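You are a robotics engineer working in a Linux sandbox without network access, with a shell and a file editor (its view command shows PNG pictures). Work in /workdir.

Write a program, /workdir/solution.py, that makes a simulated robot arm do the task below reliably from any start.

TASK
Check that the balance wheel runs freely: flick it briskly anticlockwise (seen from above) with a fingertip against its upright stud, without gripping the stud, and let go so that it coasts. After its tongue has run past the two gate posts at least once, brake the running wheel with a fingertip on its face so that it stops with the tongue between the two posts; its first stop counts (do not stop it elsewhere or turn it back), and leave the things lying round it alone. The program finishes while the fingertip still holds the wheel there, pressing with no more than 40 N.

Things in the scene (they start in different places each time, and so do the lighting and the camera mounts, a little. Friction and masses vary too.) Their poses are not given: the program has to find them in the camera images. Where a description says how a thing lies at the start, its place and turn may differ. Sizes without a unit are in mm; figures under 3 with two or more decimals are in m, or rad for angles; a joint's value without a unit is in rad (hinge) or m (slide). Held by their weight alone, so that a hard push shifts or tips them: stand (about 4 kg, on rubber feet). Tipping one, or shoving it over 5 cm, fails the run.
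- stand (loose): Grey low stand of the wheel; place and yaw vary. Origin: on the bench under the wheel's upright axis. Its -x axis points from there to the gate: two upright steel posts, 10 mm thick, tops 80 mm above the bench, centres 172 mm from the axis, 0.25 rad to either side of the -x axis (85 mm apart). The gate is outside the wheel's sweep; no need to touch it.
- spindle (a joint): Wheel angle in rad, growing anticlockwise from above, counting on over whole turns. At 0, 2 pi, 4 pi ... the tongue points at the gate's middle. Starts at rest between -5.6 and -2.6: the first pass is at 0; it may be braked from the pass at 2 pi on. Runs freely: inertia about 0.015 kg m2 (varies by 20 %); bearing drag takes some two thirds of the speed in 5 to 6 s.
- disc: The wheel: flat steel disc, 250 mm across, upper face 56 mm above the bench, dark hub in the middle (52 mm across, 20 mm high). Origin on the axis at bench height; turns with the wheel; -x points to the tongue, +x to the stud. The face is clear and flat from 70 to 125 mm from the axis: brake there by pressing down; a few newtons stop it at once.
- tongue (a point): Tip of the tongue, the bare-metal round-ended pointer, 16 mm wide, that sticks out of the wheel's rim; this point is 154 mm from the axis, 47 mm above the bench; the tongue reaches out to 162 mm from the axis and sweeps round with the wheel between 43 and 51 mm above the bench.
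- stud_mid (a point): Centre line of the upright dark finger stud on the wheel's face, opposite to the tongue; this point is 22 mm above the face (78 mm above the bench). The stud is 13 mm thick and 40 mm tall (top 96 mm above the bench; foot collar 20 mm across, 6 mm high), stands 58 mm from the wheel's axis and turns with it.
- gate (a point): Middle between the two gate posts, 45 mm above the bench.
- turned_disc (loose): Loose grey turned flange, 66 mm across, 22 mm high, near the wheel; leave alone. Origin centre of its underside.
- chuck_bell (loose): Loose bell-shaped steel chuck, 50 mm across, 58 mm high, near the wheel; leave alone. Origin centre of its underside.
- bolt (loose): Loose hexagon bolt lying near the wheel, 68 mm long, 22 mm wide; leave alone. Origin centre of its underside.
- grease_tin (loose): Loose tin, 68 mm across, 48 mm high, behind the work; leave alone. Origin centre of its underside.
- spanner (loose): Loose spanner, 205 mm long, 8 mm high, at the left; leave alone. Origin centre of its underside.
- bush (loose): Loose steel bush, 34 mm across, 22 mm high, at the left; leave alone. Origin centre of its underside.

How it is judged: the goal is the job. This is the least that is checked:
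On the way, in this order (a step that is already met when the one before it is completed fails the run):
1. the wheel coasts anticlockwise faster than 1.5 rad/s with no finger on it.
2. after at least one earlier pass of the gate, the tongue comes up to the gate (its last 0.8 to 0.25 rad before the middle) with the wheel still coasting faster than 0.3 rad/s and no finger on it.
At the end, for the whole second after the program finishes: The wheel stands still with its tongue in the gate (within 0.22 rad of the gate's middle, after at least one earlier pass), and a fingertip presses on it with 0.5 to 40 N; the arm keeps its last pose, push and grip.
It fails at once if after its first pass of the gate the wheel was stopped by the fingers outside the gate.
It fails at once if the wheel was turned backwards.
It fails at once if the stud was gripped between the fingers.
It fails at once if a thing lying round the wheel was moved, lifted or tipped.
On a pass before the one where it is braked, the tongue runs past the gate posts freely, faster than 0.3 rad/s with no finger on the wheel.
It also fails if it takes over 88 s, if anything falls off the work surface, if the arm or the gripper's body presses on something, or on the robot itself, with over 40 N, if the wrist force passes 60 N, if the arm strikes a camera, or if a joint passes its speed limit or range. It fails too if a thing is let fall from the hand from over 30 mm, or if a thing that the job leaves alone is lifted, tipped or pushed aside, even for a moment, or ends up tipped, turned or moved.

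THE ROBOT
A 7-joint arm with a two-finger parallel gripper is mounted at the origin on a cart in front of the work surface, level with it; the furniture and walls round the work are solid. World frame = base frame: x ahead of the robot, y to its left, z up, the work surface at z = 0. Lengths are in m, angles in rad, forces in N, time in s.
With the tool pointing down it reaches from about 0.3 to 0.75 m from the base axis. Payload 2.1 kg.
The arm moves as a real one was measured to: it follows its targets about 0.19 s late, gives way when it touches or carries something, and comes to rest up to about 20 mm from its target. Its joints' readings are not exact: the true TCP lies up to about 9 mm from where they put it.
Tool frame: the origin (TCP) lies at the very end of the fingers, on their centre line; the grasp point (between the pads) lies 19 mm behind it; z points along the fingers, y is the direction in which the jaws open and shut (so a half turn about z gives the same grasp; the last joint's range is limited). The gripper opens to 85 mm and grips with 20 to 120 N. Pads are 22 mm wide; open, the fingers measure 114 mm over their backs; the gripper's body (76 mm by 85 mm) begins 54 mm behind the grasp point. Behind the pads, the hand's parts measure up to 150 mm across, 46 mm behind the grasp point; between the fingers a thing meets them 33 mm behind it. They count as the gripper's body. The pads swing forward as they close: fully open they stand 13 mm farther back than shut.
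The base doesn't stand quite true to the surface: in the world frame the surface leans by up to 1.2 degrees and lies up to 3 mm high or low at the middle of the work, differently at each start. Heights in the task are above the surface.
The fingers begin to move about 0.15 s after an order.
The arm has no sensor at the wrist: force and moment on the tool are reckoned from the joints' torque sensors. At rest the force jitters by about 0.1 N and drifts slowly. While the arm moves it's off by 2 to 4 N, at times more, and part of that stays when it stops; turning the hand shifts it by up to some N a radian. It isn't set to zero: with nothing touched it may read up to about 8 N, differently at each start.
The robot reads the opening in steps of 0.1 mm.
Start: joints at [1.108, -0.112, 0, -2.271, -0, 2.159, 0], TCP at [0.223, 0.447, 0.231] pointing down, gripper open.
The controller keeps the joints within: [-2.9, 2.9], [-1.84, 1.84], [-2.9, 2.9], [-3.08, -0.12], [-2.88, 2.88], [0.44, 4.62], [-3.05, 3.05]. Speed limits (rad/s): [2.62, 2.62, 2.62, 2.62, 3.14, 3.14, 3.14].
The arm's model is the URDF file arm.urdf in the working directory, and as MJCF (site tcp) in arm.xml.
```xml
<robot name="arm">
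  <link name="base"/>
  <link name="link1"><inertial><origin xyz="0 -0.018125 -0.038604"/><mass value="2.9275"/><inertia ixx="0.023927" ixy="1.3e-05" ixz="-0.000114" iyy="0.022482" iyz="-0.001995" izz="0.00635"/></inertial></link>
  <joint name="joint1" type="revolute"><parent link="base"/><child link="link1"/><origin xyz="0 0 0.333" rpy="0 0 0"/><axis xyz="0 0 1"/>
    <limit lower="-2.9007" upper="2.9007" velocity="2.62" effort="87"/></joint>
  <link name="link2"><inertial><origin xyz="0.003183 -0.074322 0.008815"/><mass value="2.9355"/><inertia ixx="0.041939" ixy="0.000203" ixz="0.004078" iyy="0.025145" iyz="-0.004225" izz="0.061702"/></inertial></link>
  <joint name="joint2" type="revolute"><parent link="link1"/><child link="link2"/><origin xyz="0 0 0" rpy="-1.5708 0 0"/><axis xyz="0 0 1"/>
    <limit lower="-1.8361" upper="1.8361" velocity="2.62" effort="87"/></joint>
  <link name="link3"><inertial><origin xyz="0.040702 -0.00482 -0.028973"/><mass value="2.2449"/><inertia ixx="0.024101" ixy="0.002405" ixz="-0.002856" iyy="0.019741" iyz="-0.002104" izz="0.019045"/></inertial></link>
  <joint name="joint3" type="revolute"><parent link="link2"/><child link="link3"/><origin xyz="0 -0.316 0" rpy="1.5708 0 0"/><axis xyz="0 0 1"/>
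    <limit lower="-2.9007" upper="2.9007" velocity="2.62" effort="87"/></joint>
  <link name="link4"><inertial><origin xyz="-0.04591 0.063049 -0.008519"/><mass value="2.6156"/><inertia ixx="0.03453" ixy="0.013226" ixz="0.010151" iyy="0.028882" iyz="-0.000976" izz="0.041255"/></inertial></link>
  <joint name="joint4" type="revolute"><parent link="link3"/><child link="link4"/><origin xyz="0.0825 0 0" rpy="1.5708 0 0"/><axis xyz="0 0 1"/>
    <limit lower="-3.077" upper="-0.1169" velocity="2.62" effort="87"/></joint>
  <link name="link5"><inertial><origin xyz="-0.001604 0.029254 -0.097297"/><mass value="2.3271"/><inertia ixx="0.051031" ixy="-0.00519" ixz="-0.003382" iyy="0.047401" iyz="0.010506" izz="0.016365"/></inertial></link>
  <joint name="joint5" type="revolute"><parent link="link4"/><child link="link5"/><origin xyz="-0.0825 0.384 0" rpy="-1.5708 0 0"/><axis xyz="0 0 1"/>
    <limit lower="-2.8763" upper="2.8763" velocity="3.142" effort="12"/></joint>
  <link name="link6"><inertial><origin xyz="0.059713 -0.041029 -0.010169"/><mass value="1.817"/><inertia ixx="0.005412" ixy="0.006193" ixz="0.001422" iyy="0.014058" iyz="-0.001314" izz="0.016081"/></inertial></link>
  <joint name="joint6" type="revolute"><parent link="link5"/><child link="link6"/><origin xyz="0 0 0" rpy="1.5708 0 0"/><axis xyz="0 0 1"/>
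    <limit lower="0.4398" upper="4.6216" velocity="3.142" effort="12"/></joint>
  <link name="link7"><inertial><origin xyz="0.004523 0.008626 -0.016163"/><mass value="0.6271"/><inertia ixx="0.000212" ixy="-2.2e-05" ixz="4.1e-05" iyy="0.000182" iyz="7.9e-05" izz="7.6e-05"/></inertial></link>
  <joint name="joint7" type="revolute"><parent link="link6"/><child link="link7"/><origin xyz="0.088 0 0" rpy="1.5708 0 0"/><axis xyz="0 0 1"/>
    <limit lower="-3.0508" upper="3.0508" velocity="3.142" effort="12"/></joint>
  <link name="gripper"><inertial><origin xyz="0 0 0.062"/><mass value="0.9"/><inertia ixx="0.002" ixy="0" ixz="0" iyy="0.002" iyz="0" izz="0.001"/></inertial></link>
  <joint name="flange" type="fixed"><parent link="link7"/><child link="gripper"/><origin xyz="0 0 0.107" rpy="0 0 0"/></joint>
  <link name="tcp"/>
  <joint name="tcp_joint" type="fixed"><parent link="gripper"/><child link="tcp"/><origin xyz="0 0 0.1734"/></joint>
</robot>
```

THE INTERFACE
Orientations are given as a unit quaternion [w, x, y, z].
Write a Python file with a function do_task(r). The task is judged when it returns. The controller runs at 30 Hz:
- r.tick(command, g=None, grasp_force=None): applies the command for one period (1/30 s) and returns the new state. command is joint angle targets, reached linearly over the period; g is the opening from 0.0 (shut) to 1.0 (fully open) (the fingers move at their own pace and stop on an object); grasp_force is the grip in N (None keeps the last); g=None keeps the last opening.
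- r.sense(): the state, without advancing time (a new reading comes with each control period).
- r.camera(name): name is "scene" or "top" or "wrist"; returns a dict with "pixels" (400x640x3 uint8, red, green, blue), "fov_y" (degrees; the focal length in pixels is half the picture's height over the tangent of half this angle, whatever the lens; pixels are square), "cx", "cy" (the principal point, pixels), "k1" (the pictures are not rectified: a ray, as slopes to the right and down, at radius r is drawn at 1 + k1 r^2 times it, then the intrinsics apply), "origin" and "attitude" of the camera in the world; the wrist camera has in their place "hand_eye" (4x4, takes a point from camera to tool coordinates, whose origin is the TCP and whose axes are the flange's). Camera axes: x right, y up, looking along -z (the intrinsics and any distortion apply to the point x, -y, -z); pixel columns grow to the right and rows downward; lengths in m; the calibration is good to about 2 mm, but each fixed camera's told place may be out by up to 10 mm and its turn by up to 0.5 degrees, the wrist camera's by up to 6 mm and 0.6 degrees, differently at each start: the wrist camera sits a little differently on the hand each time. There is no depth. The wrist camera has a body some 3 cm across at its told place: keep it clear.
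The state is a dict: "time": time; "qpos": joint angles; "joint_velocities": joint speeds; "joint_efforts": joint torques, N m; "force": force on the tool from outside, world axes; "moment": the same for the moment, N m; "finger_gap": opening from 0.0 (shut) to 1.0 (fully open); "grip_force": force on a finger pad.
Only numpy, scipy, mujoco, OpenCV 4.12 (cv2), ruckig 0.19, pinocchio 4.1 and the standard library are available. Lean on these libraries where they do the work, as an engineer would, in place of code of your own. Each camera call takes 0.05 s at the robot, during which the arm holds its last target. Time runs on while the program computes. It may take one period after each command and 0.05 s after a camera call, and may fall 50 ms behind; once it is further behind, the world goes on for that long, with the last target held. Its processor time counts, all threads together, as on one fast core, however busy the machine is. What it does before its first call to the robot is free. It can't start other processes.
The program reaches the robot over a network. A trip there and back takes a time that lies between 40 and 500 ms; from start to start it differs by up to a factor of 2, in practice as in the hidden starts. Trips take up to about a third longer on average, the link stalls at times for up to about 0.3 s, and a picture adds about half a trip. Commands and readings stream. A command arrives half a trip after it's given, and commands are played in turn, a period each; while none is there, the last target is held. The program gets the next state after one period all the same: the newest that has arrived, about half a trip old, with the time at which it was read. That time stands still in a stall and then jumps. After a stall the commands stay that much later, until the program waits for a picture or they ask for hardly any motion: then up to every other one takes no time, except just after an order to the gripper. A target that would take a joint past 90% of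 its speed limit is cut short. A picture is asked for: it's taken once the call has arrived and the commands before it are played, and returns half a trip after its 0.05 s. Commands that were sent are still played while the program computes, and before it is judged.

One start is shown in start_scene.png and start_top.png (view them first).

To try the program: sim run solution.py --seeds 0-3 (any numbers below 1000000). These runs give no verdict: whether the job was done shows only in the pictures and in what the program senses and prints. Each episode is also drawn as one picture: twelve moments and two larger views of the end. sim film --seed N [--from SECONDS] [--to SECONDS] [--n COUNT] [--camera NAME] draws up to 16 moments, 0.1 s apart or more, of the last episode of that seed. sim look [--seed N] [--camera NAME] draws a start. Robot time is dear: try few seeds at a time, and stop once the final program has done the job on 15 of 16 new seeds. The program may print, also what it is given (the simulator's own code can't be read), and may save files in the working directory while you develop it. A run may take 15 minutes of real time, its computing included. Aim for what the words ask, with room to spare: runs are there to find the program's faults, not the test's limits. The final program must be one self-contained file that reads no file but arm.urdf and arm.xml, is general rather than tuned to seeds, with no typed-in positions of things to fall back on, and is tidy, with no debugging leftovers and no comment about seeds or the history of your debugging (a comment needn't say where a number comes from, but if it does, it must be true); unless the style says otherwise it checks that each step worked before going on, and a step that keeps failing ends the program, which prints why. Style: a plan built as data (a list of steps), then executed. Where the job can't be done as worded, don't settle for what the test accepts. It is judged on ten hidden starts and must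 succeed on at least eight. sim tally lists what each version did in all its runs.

View /workdir/start_scene.png

View /workdir/start_top.png

```bash
cd /workdir; ls -la; cat arm.xml; sim --help; nproc
```

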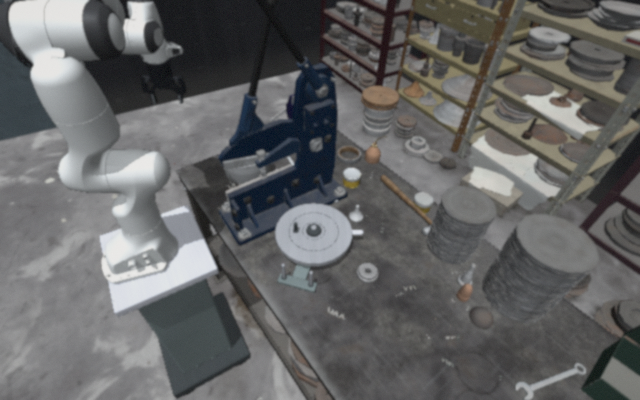

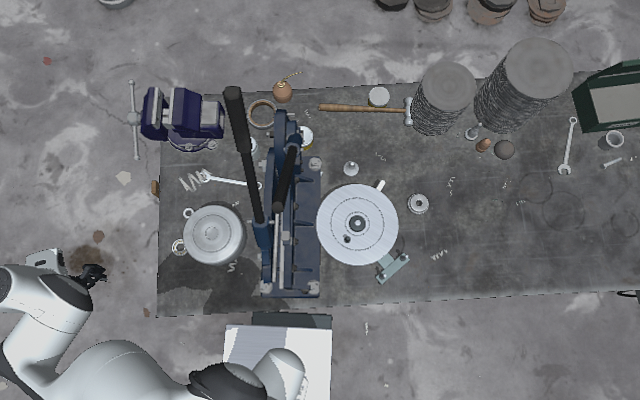

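```text
total 764
drwxr-xr-x  3 agent agent   4096 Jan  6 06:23 .
drwxr-xr-x 23 root  root    4096 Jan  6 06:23 ..
-rw-r--r--  1 agent agent   3548 Jan  1  1970 arm.urdf
-rw-r--r--  1 agent agent   2521 Jan  1  1970 arm.xml
drwxr-xr-x  2 agent agent   4096 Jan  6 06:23 pics
-rw-r--r--  1 agent agent 381513 Jan  1  1970 start_scene.png
-rw-r--r--  1 agent agent 376473 Jan  1  1970 start_top.png
<mujoco model="arm">
  <compiler angle="radian" eulerseq="XYZ"/>
  <worldbody>
    <body name="link1" pos="0 0 0.333" euler="0 0 0">
      <joint name="joint1" axis="0 0 1" range="-2.9007 2.9007" armature="0.0796"/>
      <inertial pos="0 -0.018125 -0.038604" mass="2.9275" fullinertia="0.023927 0.022482 0.00635 1.3e-05 -0.000114 -0.001995"/>
      <body name="link2" pos="0 0 0" euler="-1.5708 0 0">
        <joint name="joint2" axis="0 0 1" range="-1.8361 1.8361" armature="0.0638"/>
        <inertial pos="0.003183 -0.074322 0.008815" mass="2.9355" fullinertia="0.041939 0.025145 0.061702 0.000203 0.004078 -0.004225"/>
        <body name="link3" pos="0 -0.316 0" euler="1.5708 0 0">
          <joint name="joint3" axis="0 0 1" range="-2.9007 2.9007" armature="0.0486"/>
          <inertial pos="0.040702 -0.00482 -0.028973" mass="2.2449" fullinertia="0.024101 0.019741 0.019045 0.002405 -0.002856 -0.002104"/>
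          <body name="link4" pos="0.0825 0 0" euler="1.5708 0 0">
            <joint name="joint4" axis="0 0 1" range="-3.077 -0.1169" armature="0.003"/>
            <inertial pos="-0.04591 0.063049 -0.008519" mass="2.6156" fullinertia="0.03453 0.028882 0.041255 0.013226 0.010151 -0.000976"/>
            <body name="link5" pos="-0.0825 0.384 0" euler="-1.5708 0 0">
              <joint name="joint5" axis="0 0 1" range="-2.8763 2.8763" armature="0.0366"/>
              <inertial pos="-0.001604 0.029254 -0.097297" mass="2.3271" fullinertia="0.051031 0.047401 0.016365 -0.00519 -0.003382 0.010506"/>
              <body name="link6" pos="0 0 0" euler="1.5708 0 0">
                <joint name="joint6" axis="0 0 1" range="0.4398 4.6216" armature="0.018"/>
                <inertial pos="0.059713 -0.041029 -0.010169" mass="1.817" fullinertia="0.005412 0.014058 0.016081 0.006193 0.001422 -0.001314"/>
                <body name="link7" pos="0.088 0 0" euler="1.5708 0 0">
                  <joint name="joint7" axis="0 0 1" range="-3.0508 3.0508" armature="0.0182"/>
                  <inertial pos="0.004523 0.008626 -0.016163" mass="0.6271" fullinertia="0.000212 0.000182 7.6e-05 -2.2e-05 4.1e-05 7.9e-05"/>
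                  <body name="gripper" pos="0 0 0.107" euler="0 0 0">
                    <inertial pos="0 0 0.062" mass="0.9" diaginertia="0.002 0.002 0.001"/>
                    <site name="tcp" pos="0 0 0.1734"/>
                  </body>
                </body>
              </body>
            </body>
          </body>
        </body>
      </body>
    </body>
  </worldbody>
</mujoco>usage: sim [-h] {run,look,film,tally} ...

positional arguments:
  {run,look,film,tally}

options:
  -h, --help            show this help message and exit
4
```

```bash
cd /workdir; for c in run look film tally; do sim $c -h; done; for s in 1 2 3; do sim look --seed $s --camera top; sim look --seed $s --camera scene; done; sim look --seed 1 --camera wrist; ls pics
```

```text
usage: sim run [-h] [--seeds SEEDS] [--film] program

positional arguments:
  program

options:
  -h, --help     show this help message and exit
  --seeds SEEDS
  --film
usage: sim look [-h] [--seed SEED] [--camera CAMERA]

options:
  -h, --help       show this help message and exit
  --seed SEED
  --camera CAMERA
usage: sim film [-h] [--seed SEED] [--from START] [--to STOP] [--n N]
                [--camera CAMERA]

options:
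  -h, --help       show this help message and exit
  --seed SEED
  --from START
  --to STOP
  --n N
  --camera CAMERA
usage: sim tally [-h] [program]

positional arguments:
  program

options:
  -h, --help  show this help message and exit
picture: /workdir/pics/look_1.png
picture: /workdir/pics/look_2.png
picture: /workdir/pics/look_3.png
picture: /workdir/pics/look_4.png
picture: /workdir/pics/look_5.png
picture: /workdir/pics/look_6.png
picture: /workdir/pics/look_7.png
look_1.png
look_2.png
look_3.png
look_4.png
look_5.png
look_6.png
look_7.png
```

```bash
cd /workdir; python3 -c "
import cv2,numpy as np
I=[cv2.imread(f'pics/look_{i}.png') for i in range(1,8)]
print([i.shape for i in I])
cv2.imwrite('m.png',np.vstack([np.hstack(I[2*k:2*k+2]) for k in range(3)]))
"
```

View /workdir/m.png

View /workdir/pics/look_7.png

```text
[(400, 640, 3), (400, 640, 3), (400, 640, 3), (400, 640, 3), (400, 640, 3), (400, 640, 3), (400, 640, 3)]
```

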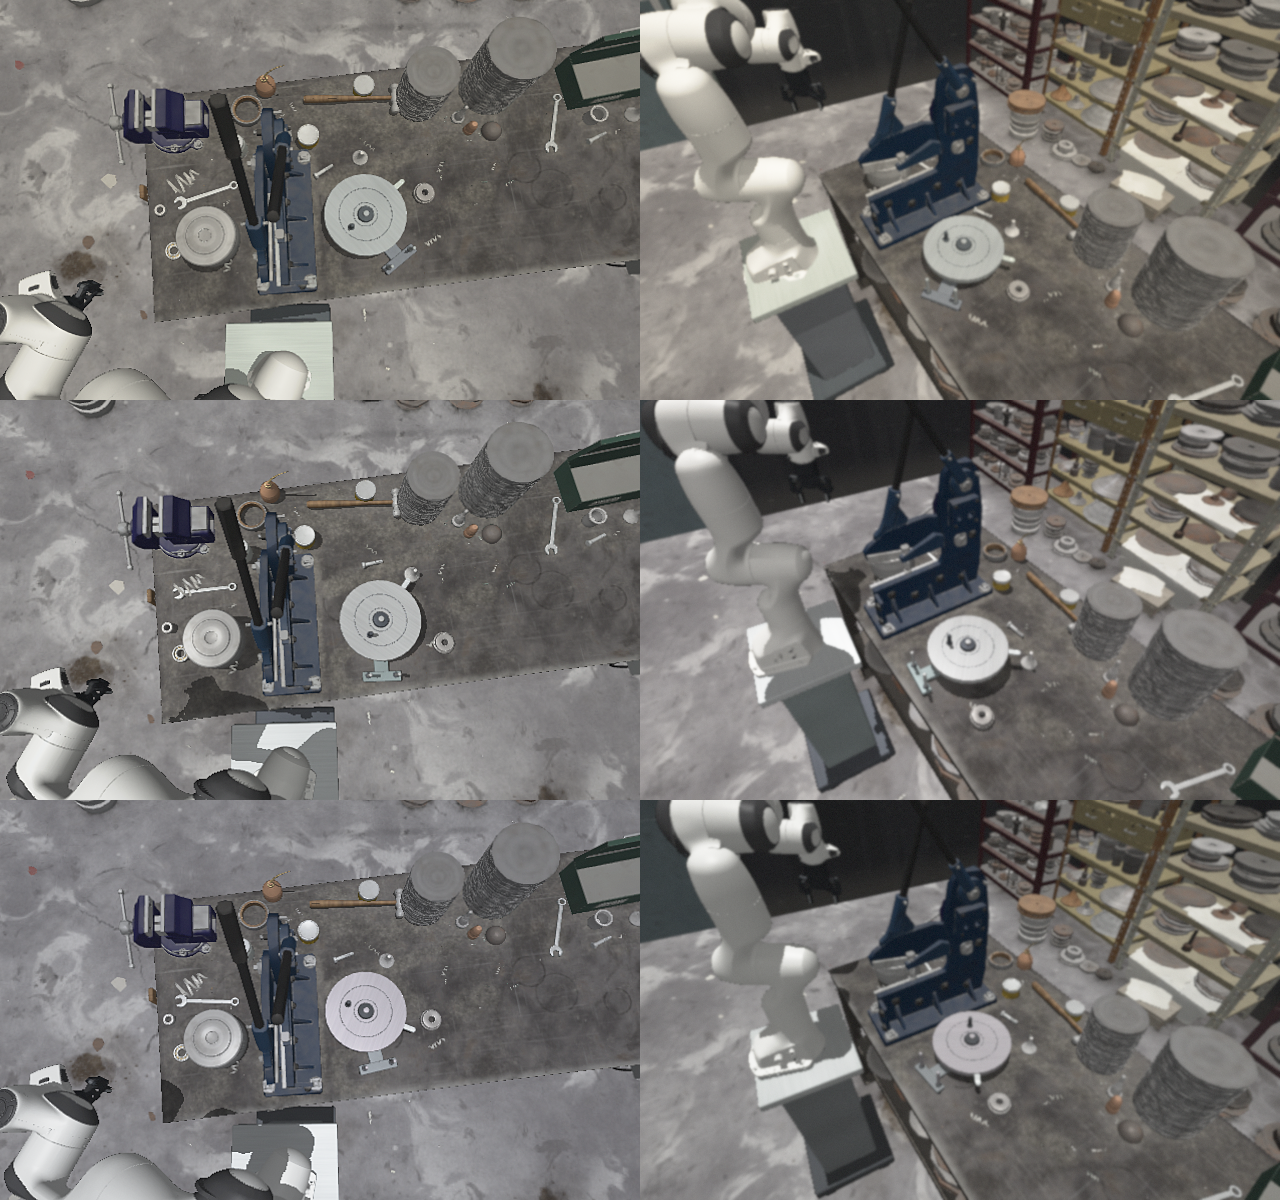

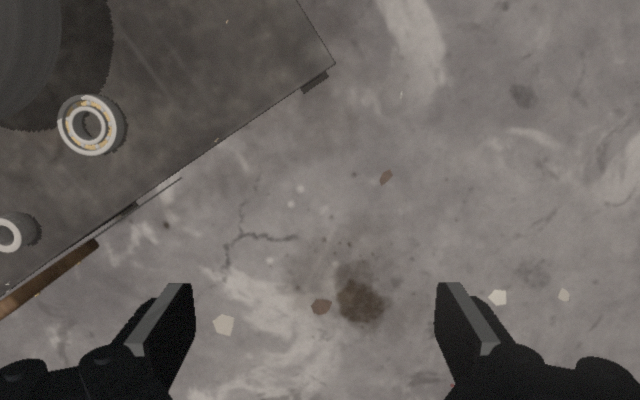

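```bash
cd /workdir; mkdir -p d; cat > probe.py <<'E'
import numpy as np, pickle, time
def do_task(r):
    s=r.sense(); print(s)
    out={}
    for n in ['top','scene','wrist']:
        t0=r.sense()['time'];w=time.time()
        c=r.camera(n); out[n]=c
        print(n,{k:v for k,v in c.items() if k!='pixels'}, t0, r.sense()['time'],time.time()-w)
    q=np.array(s['qpos'])
    for k in range(3):
        print([round(r.tick(q)['time'],3) for i in range(20)])
        r.camera('top'); print(r.sense()['time'])
    pickle.dump(out,open(f'd/probe_{time.time():.0f}.pkl','wb'))
E
sim run probe.py --seeds 1-2; ls d
```

```text
seed 1: ran (4.18 s)
  peaks (forces smoothed over 0.04 s; joint_speed as a share of its limit): {'wrist_N': 0.13, 'joint_speed': 0.01}
  printed:
    {'time': 0.0, 'qpos': array([ 1.10800070e+00, -1.07414570e-01, -4.75905560e-06, -2.27021355e+00,
            6.42394642e-07,  2.15908590e+00, -1.12586143e-06]), 'joint_velocities': array([-1.93929350e-03,  8.94573465e-05,  2.55793067e-03,  1.84854096e-03,
            1.32775699e-03,  1.68303261e-03,  9.40311835e-04]), 'joint_efforts': array([  0.52824569, -27.55181825,   0.49175757,  24.78514082,
             0.67945894,   3.15073541,  -0.15935664]), 'force': array([-0.03146727, -3.56660367, -1.12966043]), 'moment': array([-0.15960577,  0.05297153, -0.19736485]), 'grip_force': 0.0, 'finger_gap': 1.000526932084309}
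    top {'fov_y': 49.19137018846547, 'cx': 315.16397348396964, 'cy': 199.73664656753172, 'k1': 0.034576317492122574, 'origin': array([ 0.28592835, -0.09706133,  1.35990618]), 'attitude': array([-0.69806667, -0.05732212,  0.05991384,  0.71121546])} 0.0 0.1167 1.9584860801696777
    scene {'fov_y': 59.38025703182548, 'cx': 318.3828026321048, 'cy': 198.6681987958936, 'k1': 0.009037161020813133, 'origin': array([ 0.13741227, -0.84962016,  0.91409696]), 'attitude': array([ 0.89063325,  0.37611988, -0.0914742 , -0.23861836])} 0.1167 0.2583 1.0650627613067627
    wrist {'fov_y': 51.77293595103287, 'cx': 322.51927613573935, 'cy': 203.19082253145802, 'k1': -0.04802159660958629, 'hand_eye': array([[ 7.77211731e-05, -9.56391678e-01, -2.92087235e-01,
            -7.37622831e-02],
           [-9.99999895e-01, -2.06007236e-04,  4.08447979e-04,
             1.90630677e-04],
           [-4.50808332e-04,  2.92087173e-01, -9.56391594e-01,
            -1.42918044e-01],
           [ 0.00000000e+00,  0.00000000e+00,  0.00000000e+00,
             1.00000000e+00]])} 0.2583 0.4083 0.5136008262634277
    [0.442, 0.475, 0.508, 0.542, 0.575, 0.608, 0.642, 0.675, 0.708, 0.742, 0.775, 0.808, 0.842, 0.875, 0.908, 0.942, 0.975, 1.008, 1.042, 1.075]
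    1.225
    [1.258, 1.292, 1.325, 1.358, 1.392, 1.425, 1.458, 1.492, 1.525, 1.558, 1.592, 1.625, 1.658, 1.692, 1.725, 1.758, 1.792, 1.825, 1.858, 1.892]
    2.0333
    [2.067, 2.1, 2.133, 2.167, 2.2, 2.233, 2.267, 2.3, 2.333, 2.367, 2.4, 2.433, 2.467, 2.5, 2.533, 2.567, 2.6, 2.633, 2.667, 2.7]
    2.85
seed 2: ran (4.28 s)
  peaks (forces smoothed over 0.04 s; joint_speed as a share of its limit): {'wrist_N': 0.11, 'joint_speed': 0.0}
  printed:
    {'time': 0.0, 'qpos': array([ 1.10800450e+00, -1.07472899e-01,  2.54053487e-06, -2.27021958e+00,
           -2.47165733e-06,  2.15907731e+00,  7.16682895e-07]), 'joint_velocities': array([ 0.00130896,  0.00088253,  0.0014157 , -0.00148596,  0.0010995 ,
            0.00072924,  0.00075007]), 'joint_efforts': array([ -0.08159953, -29.56124439,  -0.14802571,  24.86489859,
             0.39515789,   2.81222389,  -0.06750072]), 'force': array([-0.17400206, -0.46902472, -3.95041914]), 'moment': array([ 0.1813295 ,  0.25814097, -0.041544  ]), 'grip_force': 0.0, 'finger_gap': 1.000526932084309}
    top {'fov_y': 49.19137018846547, 'cx': 315.16397348396964, 'cy': 199.73664656753172, 'k1': 0.034576317492122574, 'origin': array([ 0.24833577, -0.12725124,  1.38751994]), 'attitude': array([-0.69359839, -0.08007473,  0.06590337,  0.71285767])} 0.0 0.125 1.9385638236999512
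    scene {'fov_y': 59.38025703182548, 'cx': 318.3828026321048, 'cy': 198.6681987958936, 'k1': 0.009037161020813133, 'origin': array([ 0.09529033, -0.87982215,  0.89990868]), 'attitude': array([ 0.8898192 ,  0.38146256, -0.09765801, -0.2305884 ])} 0.125 0.2917 0.979069709777832
    wrist {'fov_y': 51.77293595103287, 'cx': 322.51927613573935, 'cy': 203.19082253145802, 'k1': -0.04802159660958629, 'hand_eye': array([[ 7.77211731e-05, -9.56391678e-01, -2.92087235e-01,
            -7.37680910e-02],
           [-9.99999895e-01, -2.06007236e-04,  4.08447979e-04,
             1.83548309e-04],
           [-4.50808332e-04,  2.92087173e-01, -9.56391594e-01,
            -1.42914867e-01],
           [ 0.00000000e+00,  0.00000000e+00,  0.00000000e+00,
             1.00000000e+00]])} 0.2917 0.45 0.5619587898254395
    [0.483, 0.517, 0.55, 0.583, 0.617, 0.65, 0.683, 0.717, 0.75, 0.783, 0.817, 0.85, 0.883, 0.917, 0.95, 0.983, 1.017, 1.05, 1.083, 1.117]
    1.2833
    [1.317, 1.35, 1.383, 1.417, 1.45, 1.483, 1.517, 1.55, 1.583, 1.617, 1.65, 1.683, 1.717, 1.75, 1.783, 1.817, 1.85, 1.883, 1.917, 1.95]
    2.1167
    [2.15, 2.183, 2.217, 2.25, 2.283, 2.317, 2.35, 2.383, 2.417, 2.45, 2.483, 2.517, 2.55, 2.583, 2.617, 2.65, 2.683, 2.717, 2.75, 2.783]
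    2.95
seed 1 drawn, picture: /workdir/pics/film_2_1.png
seed 2 drawn, picture: /workdir/pics/film_2_2.png
2 run
probe_1799216660.pkl
```

```bash
cd /workdir; cat > u.py <<'E'
import numpy as np,cv2,pickle,glob
from scipy.spatial.transform import Rotation as Ro
def pose(c):
    q=c['attitude'];return Ro.from_quat([q[1],q[2],q[3],q[0]]).as_matrix(),np.array(c['origin'])
def ray(c,u,v):
    f=200/np.tan(np.radians(c['fov_y'])/2);d=np.array([(u-c['cx'])/f,(v-c['cy'])/f]);p=d.copy()
    for i in range(10):p=d/(1+c['k1']*p@p)
    R,o=pose(c);w=R@np.array([p[0],-p[1],-1]);return o,w/np.linalg.norm(w)
def plane(c,u,v,z):
    o,w=ray(c,u,v);return o+w*(z-o[2])/w[2]
def tri(a,b):
    A=sum(np.eye(3)-np.outer(w,w) for o,w in(a,b));B=sum((np.eye(3)-np.outer(w,w))@o for o,w in(a,b));p=np.linalg.solve(A,B)
    return p.round(3),round(np.linalg.norm(np.cross(p-a[0],a[1])),3)
E
python3 -c "
from u import *
d=pickle.load(open(glob.glob('d/probe*')[0],'rb'));print(d['top']['origin'])
a=cv2.resize(d['top']['pixels'][50:350,180:480,::-1],None,fx=3,fy=3,interpolation=cv2.INTER_CUBIC)
b=cv2.resize(d['scene']['pixels'][0:300,150:450,::-1],None,fx=3,fy=3,interpolation=cv2.INTER_CUBIC)
cv2.imwrite('m.png',(255*(np.hstack([a,b])/255)**.7).astype('uint8'))"
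```

View /workdir/m.png

View /workdir/pics/film_2_1.png

```text
[ 0.28592835 -0.09706133  1.35990618]
```

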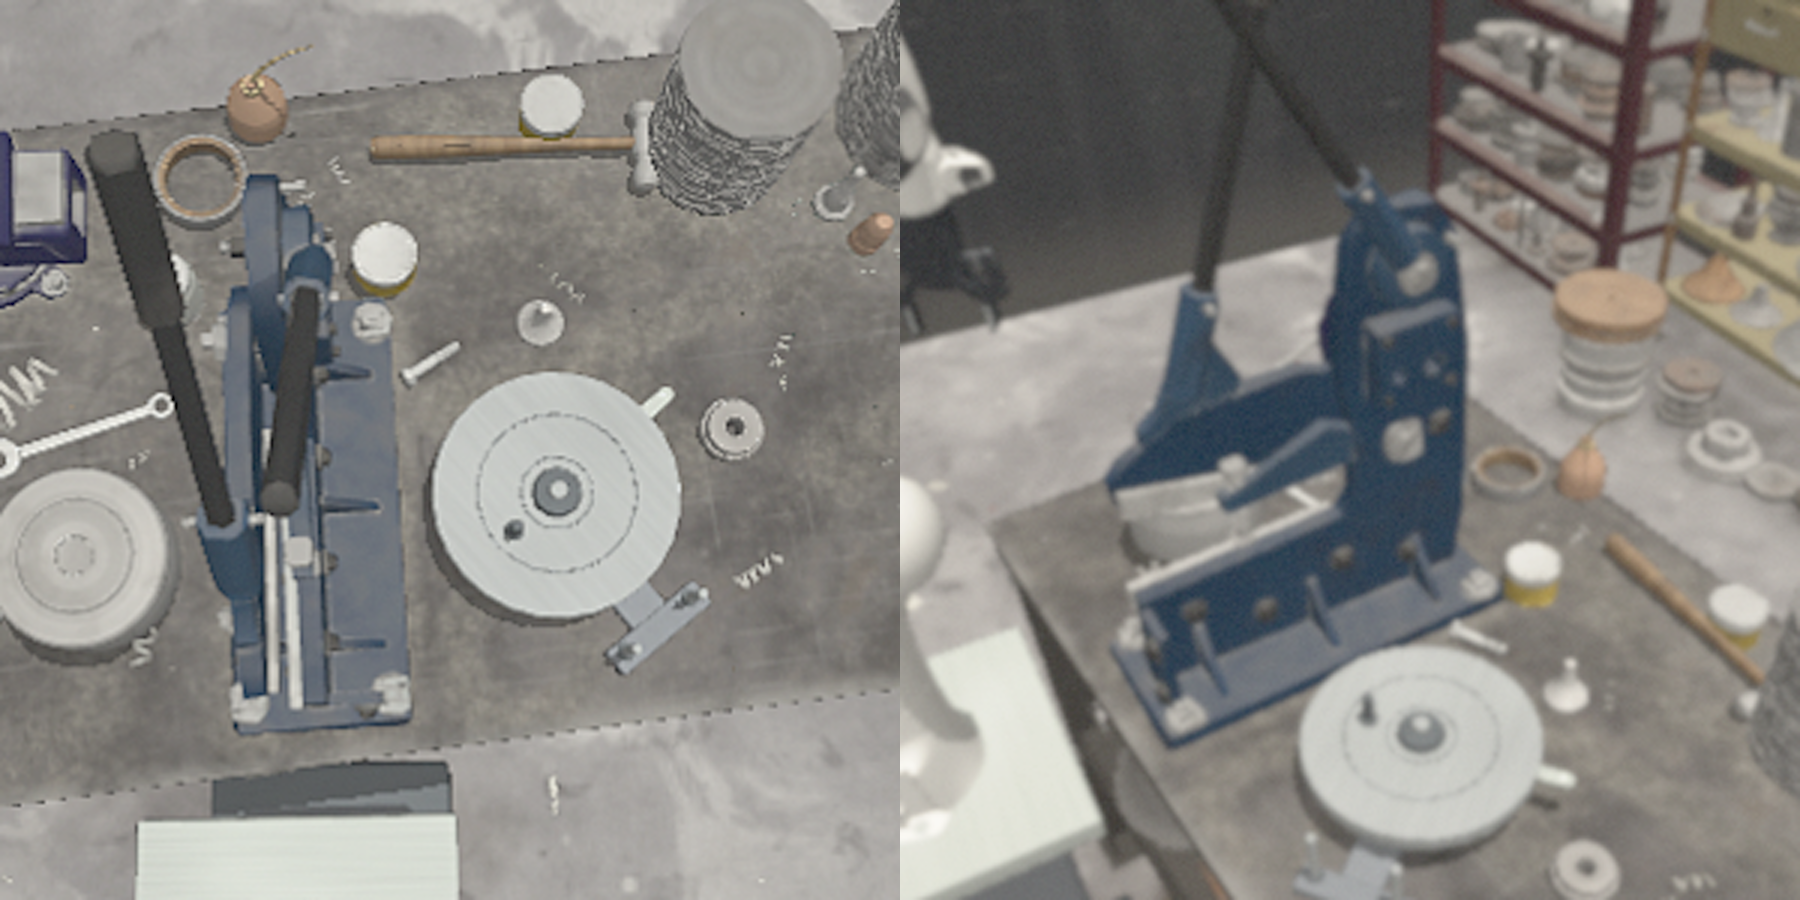

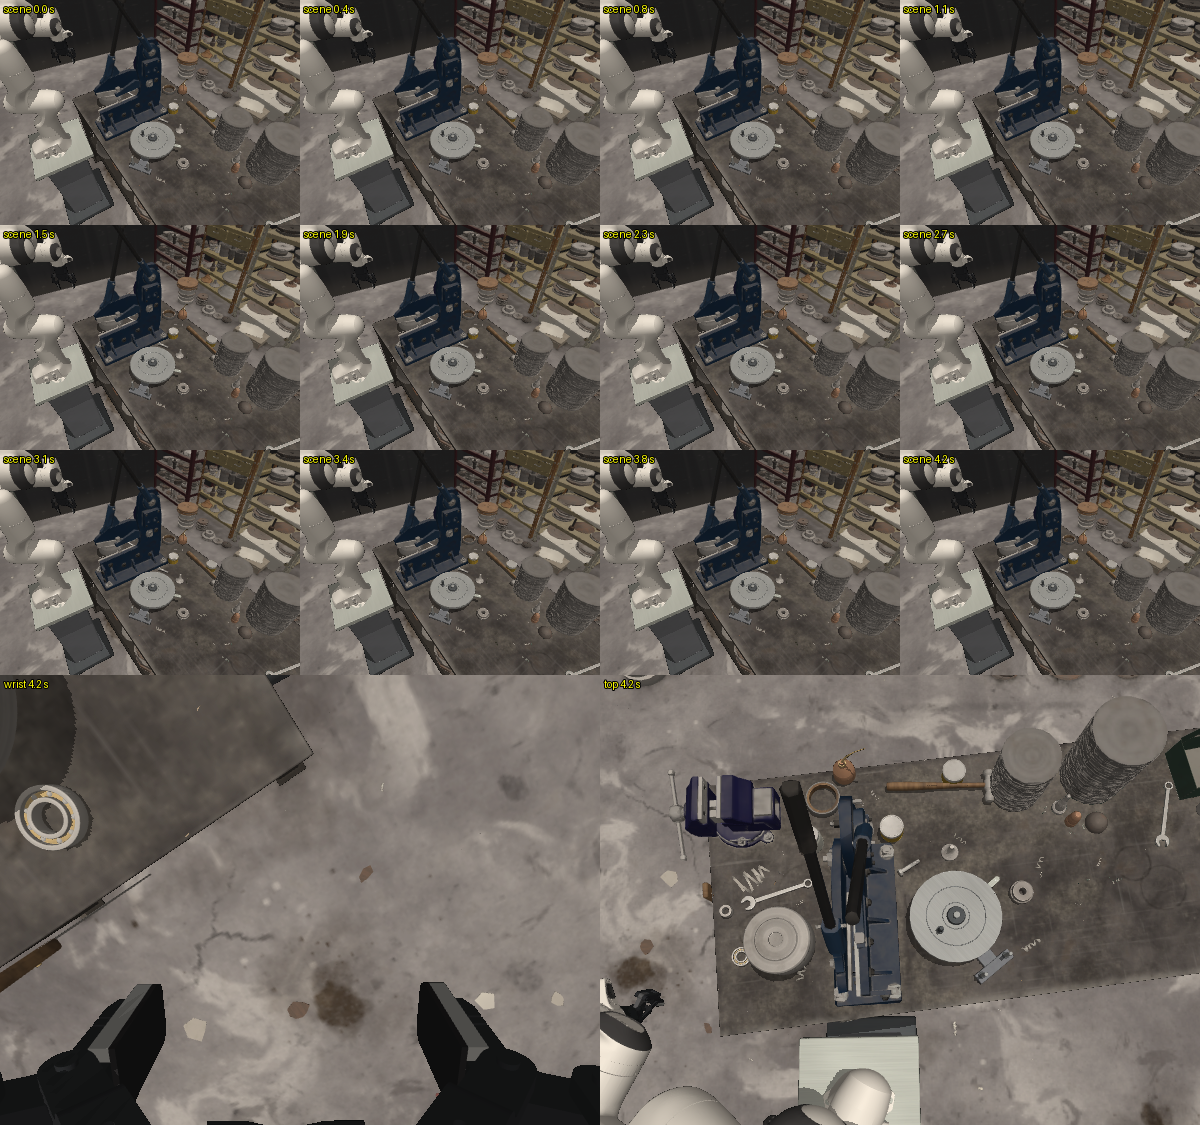

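```bash
cd /workdir; python3 -c "
from u import *
d=pickle.load(open(glob.glob('d/probe*')[0],'rb'));T=d['top'];S=d['scene']
t=lambda x,y:ray(T,180+x/3,50+y/3)
s=lambda x,y:ray(S,150+(x-900)/3,y/3)
print('hub',tri(t(559,489),s(1421,722)))
print('stud',tri(t(513,528),s(1367,696)))
print('lever1 base',tri(t(220,520),s(1203,288)))
print('lever2 base',tri(t(305,290),s(1352,182)))
print('top',tri(t(262,185),s(1420,195)))
print('knob',tri(t(299,550),s(1233,462)))
print('blade near',tri(t(294,705),s(1130,587)))
print('pivot near',tri(t(250,690),s(1112,480)))
for n,p in dict(c1=(412,718),c2=(235,730),c3=(392,303),edge=(0,805),edge2=(890,690)).items(): print(n,plane(T,180+p[0]/3,50+p[1]/3,0.01).round(3))
print('post',plane(T,180+622/3,50+660/3,0.08),plane(T,180+703/3,50+594/3,0.08))
# lever tips: intersect top ray with plane of scene rays
for tp,a,b in [((112,150),(1203,288),(1248,20)),((278,497),(1352,182),(1235,10))]:
  o,w=t(*tp);so,w1=s(*a);_,w2=s(*b);n=np.cross(w1,w2);print('tip',o+w*((so-o)@n)/(w@n))
print('stack',tri(ray(T,433,71),ray(S,472,202)),tri(ray(T,520,50),ray(S,565,245)))
"
```

```text
hub (array([ 0.467, -0.258,  0.066]), np.float64(0.008))
stud (array([ 0.429, -0.21 ,  0.08 ]), np.float64(0.009))
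lever1 base (array([0.401, 0.028, 0.437]), np.float64(0.009))
lever2 base (array([ 0.534, -0.039,  0.531]), np.float64(0.003))
top (array([ 0.623, -0.006,  0.487]), np.float64(0.002))
knob (array([ 0.392, -0.014,  0.268]), np.float64(0.007))
blade near (array([0.263, 0.001, 0.144]), np.float64(0.007))
pivot near (array([0.278, 0.027, 0.263]), np.float64(0.007))
c1 [ 0.237 -0.106  0.01 ]
c2 [0.229 0.073 0.01 ]
c3 [ 0.67  -0.093  0.01 ]
edge [0.161 0.305 0.01 ]
edge2 [ 0.257 -0.588  0.01 ]
post [ 0.2907243  -0.30832424  0.08      ] [ 0.35251665 -0.38978539  0.08      ]
tip [0.52999615 0.03544833 0.77149709]
tip [ 0.35568206 -0.04774032  0.83175167]
stack (array([ 0.847, -0.445,  0.202]), np.float64(0.006)) (array([ 0.887, -0.677,  0.237]), np.float64(0.008))
```

```bash
cd /workdir; cat > base.py <<'E'
import numpy as np, cv2, mujoco, pickle, time, os
from scipy.spatial.transform import Rotation
DT=1/30
M=mujoco.MjModel.from_xml_path('arm.xml');D=mujoco.MjData(M)
def fk(q):
    D.qpos[:]=q;mujoco.mj_kinematics(M,D);return D.site_xpos[0].copy(),D.site_xmat[0].reshape(3,3).copy()
def down(y):
    c,s=np.cos(y),np.sin(y);return np.array([[c,s,0],[s,-c,0],[0,0,-1.]])
def ik(p,yaw,q):
    q=np.array(q,float);R=down(yaw);J=np.zeros((6,7));F=[0,1,3,4,5,6];q[2]=0
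    for i in range(60):
        x,Rn=fk(q);e=np.r_[p-x,Rotation.from_matrix(R@Rn.T).as_rotvec()]
        if abs(e).max()<1e-5:break
        mujoco.mj_comPos(M,D);mujoco.mj_jacSite(M,D,J[:3],J[3:],0)
        d=np.linalg.solve(J[:,F],e);q[F]+=d/max(1,abs(d).max()/.3)
    return q
def sm(u):return u**3*(10-15*u+6*u*u)
E
python3 -c "
from base import *
q0=np.array([1.108, -0.112, 0, -2.271, -0, 2.159, 0])
for p in [(0.22,0,0.40),(0.2,0,.42),(.24,0,.38),(0.50,-0.28,0.33),(0.55,-0.3,.06),(0.35,-.2,.08)]:
  q=ik(np.array(p),np.arctan2(p[1],p[0]),q0);print(p,q.round(2));print(D.xpos[3:8].round(2).tolist())
"
cat > probe2.py <<'E'
exec(open('base.py').read())
def proj(c,P):
    q=c['attitude'];R=Rotation.from_quat([q[1],q[2],q[3],q[0]]).as_matrix();L=(P-c['origin'])@R
    x,y=L[...,0]/-L[...,2],L[...,1]/L[...,2];k=1+c['k1']*(x*x+y*y);f=200/np.tan(np.radians(c['fov_y'])/2)
    return (c['cx']+f*k*x).astype('f4'),(c['cy']+f*k*y).astype('f4')
def coarse(c):
    X,Y=np.meshgrid(np.arange(.1,.9,.004),np.arange(-.7,.7,.004),indexing='ij')
    g=cv2.remap(c['pixels'].mean(2).astype('f4'),*proj(c,np.dstack([X,Y,0*X+.056])),1)
    a=np.arange(-37,38)*.004;r=np.hypot(*np.meshgrid(a,a));T=((r<.125)&(r>.026)).astype('f4')
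    s=cv2.matchTemplate(g,T,cv2.TM_CCOEFF_NORMED);i,j=np.unravel_index(s.argmax(),s.shape);print(s.max())
    return np.array([X[i+37,j+37],Y[i+37,j+37],.056])
def do_task(r):
    log=[];pics=[];st={'q':np.array([1.108, -0.112, 0, -2.271, -0, 2.159, 0])}
    def tick(q,g=None):
        s=r.tick(q,g);st['q']=q;log.append((q,s));return s
    def mj(q,T,g=None):
        a=st['q'];n=int(T*30)
        for i in range(n):tick(a+(q-a)*sm((i+1)/n),g)
    def hold(T,g=None):mj(st['q'],T,g)
    def pic(n):
        c=r.camera(n);pics.append((n,c,r.sense()));return c
    w=coarse(pic('top'));pic('scene');print(w)
    az=np.arctan2(w[1],w[0]);u=np.array([np.cos(az),np.sin(az),0])
    f=ik(np.array([.22,0,.41]),0,st['q'])
    f[0]=1.108;mj(f.copy(),1.8);f[0]=az-.1;mj(f.copy(),2.2)
    mj(ik(w-.06*u+[0,0,.26],az,st['q']),2);hold(1);pic('wrist');hold(1,0.);pic('wrist')
    mj(ik(w+.02*u+[0,0,.16],az,st['q']),1.2);hold(.8);pic('wrist')
    mj(ik(w+.1*u+[0,0,.035],az,st['q']),1.5);hold(1);pic('wrist');pic('scene');pic('top')
    p=w+.1*u+[0,0,.035]
    for d in [.003,.006,.012,.009,.003,0]:
        mj(ik(p+[0,0,d],az,st['q']),.1);hold(.6)
    p=p+[0,0,.05];mj(ik(p,az,st['q']),.8);hold(.5)
    for d in ([0,-.1,0],[-.1,0,0],[0,.1,0],[.1,0,0]):
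        p=p+d;mj(ik(p,az,st['q']),.9);hold(.7)
    pickle.dump((log,pics),open(f'd/p2_{w[0]:.3f}_{w[1]:.3f}.pkl','wb'))
E
```

```text
(0.22, 0, 0.4) [ 0.   -1.08  0.   -2.54 -0.    1.46  0.  ]
[[-0.28, -0.0, 0.48], [-0.24, -0.0, 0.55], [0.13, 0.0, 0.68], [0.13, 0.0, 0.68], [0.22, 0.0, 0.68]]
(0.2, 0, 0.42) [-0.   -1.12  0.   -2.5  -0.    1.38 -0.  ]
[[-0.28, 0.0, 0.47], [-0.25, 0.0, 0.54], [0.11, 0.0, 0.7], [0.11, 0.0, 0.7], [0.2, -0.0, 0.7]]
(0.24, 0, 0.38) [-0.   -1.03  0.   -2.57 -0.    1.54 -0.  ]
[[-0.27, 0.0, 0.49], [-0.23, 0.0, 0.57], [0.15, 0.0, 0.66], [0.15, 0.0, 0.66], [0.24, -0.0, 0.66]]
(0.5, -0.28, 0.33) [-0.51  0.04  0.   -1.84 -0.    1.87 -0.  ]
[[0.01, -0.01, 0.65], [0.08, -0.05, 0.65], [0.42, -0.24, 0.61], [0.42, -0.24, 0.61], [0.5, -0.28, 0.61]]
(0.55, -0.3, 0.06) [-0.5   0.49  0.   -1.92 -0.    2.42  0.  ]
[[0.13, -0.07, 0.61], [0.19, -0.11, 0.57], [0.47, -0.26, 0.34], [0.47, -0.26, 0.34], [0.55, -0.3, 0.34]]
(0.35, -0.2, 0.08) [-0.52 -0.09  0.   -2.72 -0.    2.63  0.  ]
[[-0.02, 0.01, 0.65], [0.05, -0.03, 0.65], [0.27, -0.16, 0.36], [0.27, -0.16, 0.36], [0.35, -0.2, 0.36]]
```

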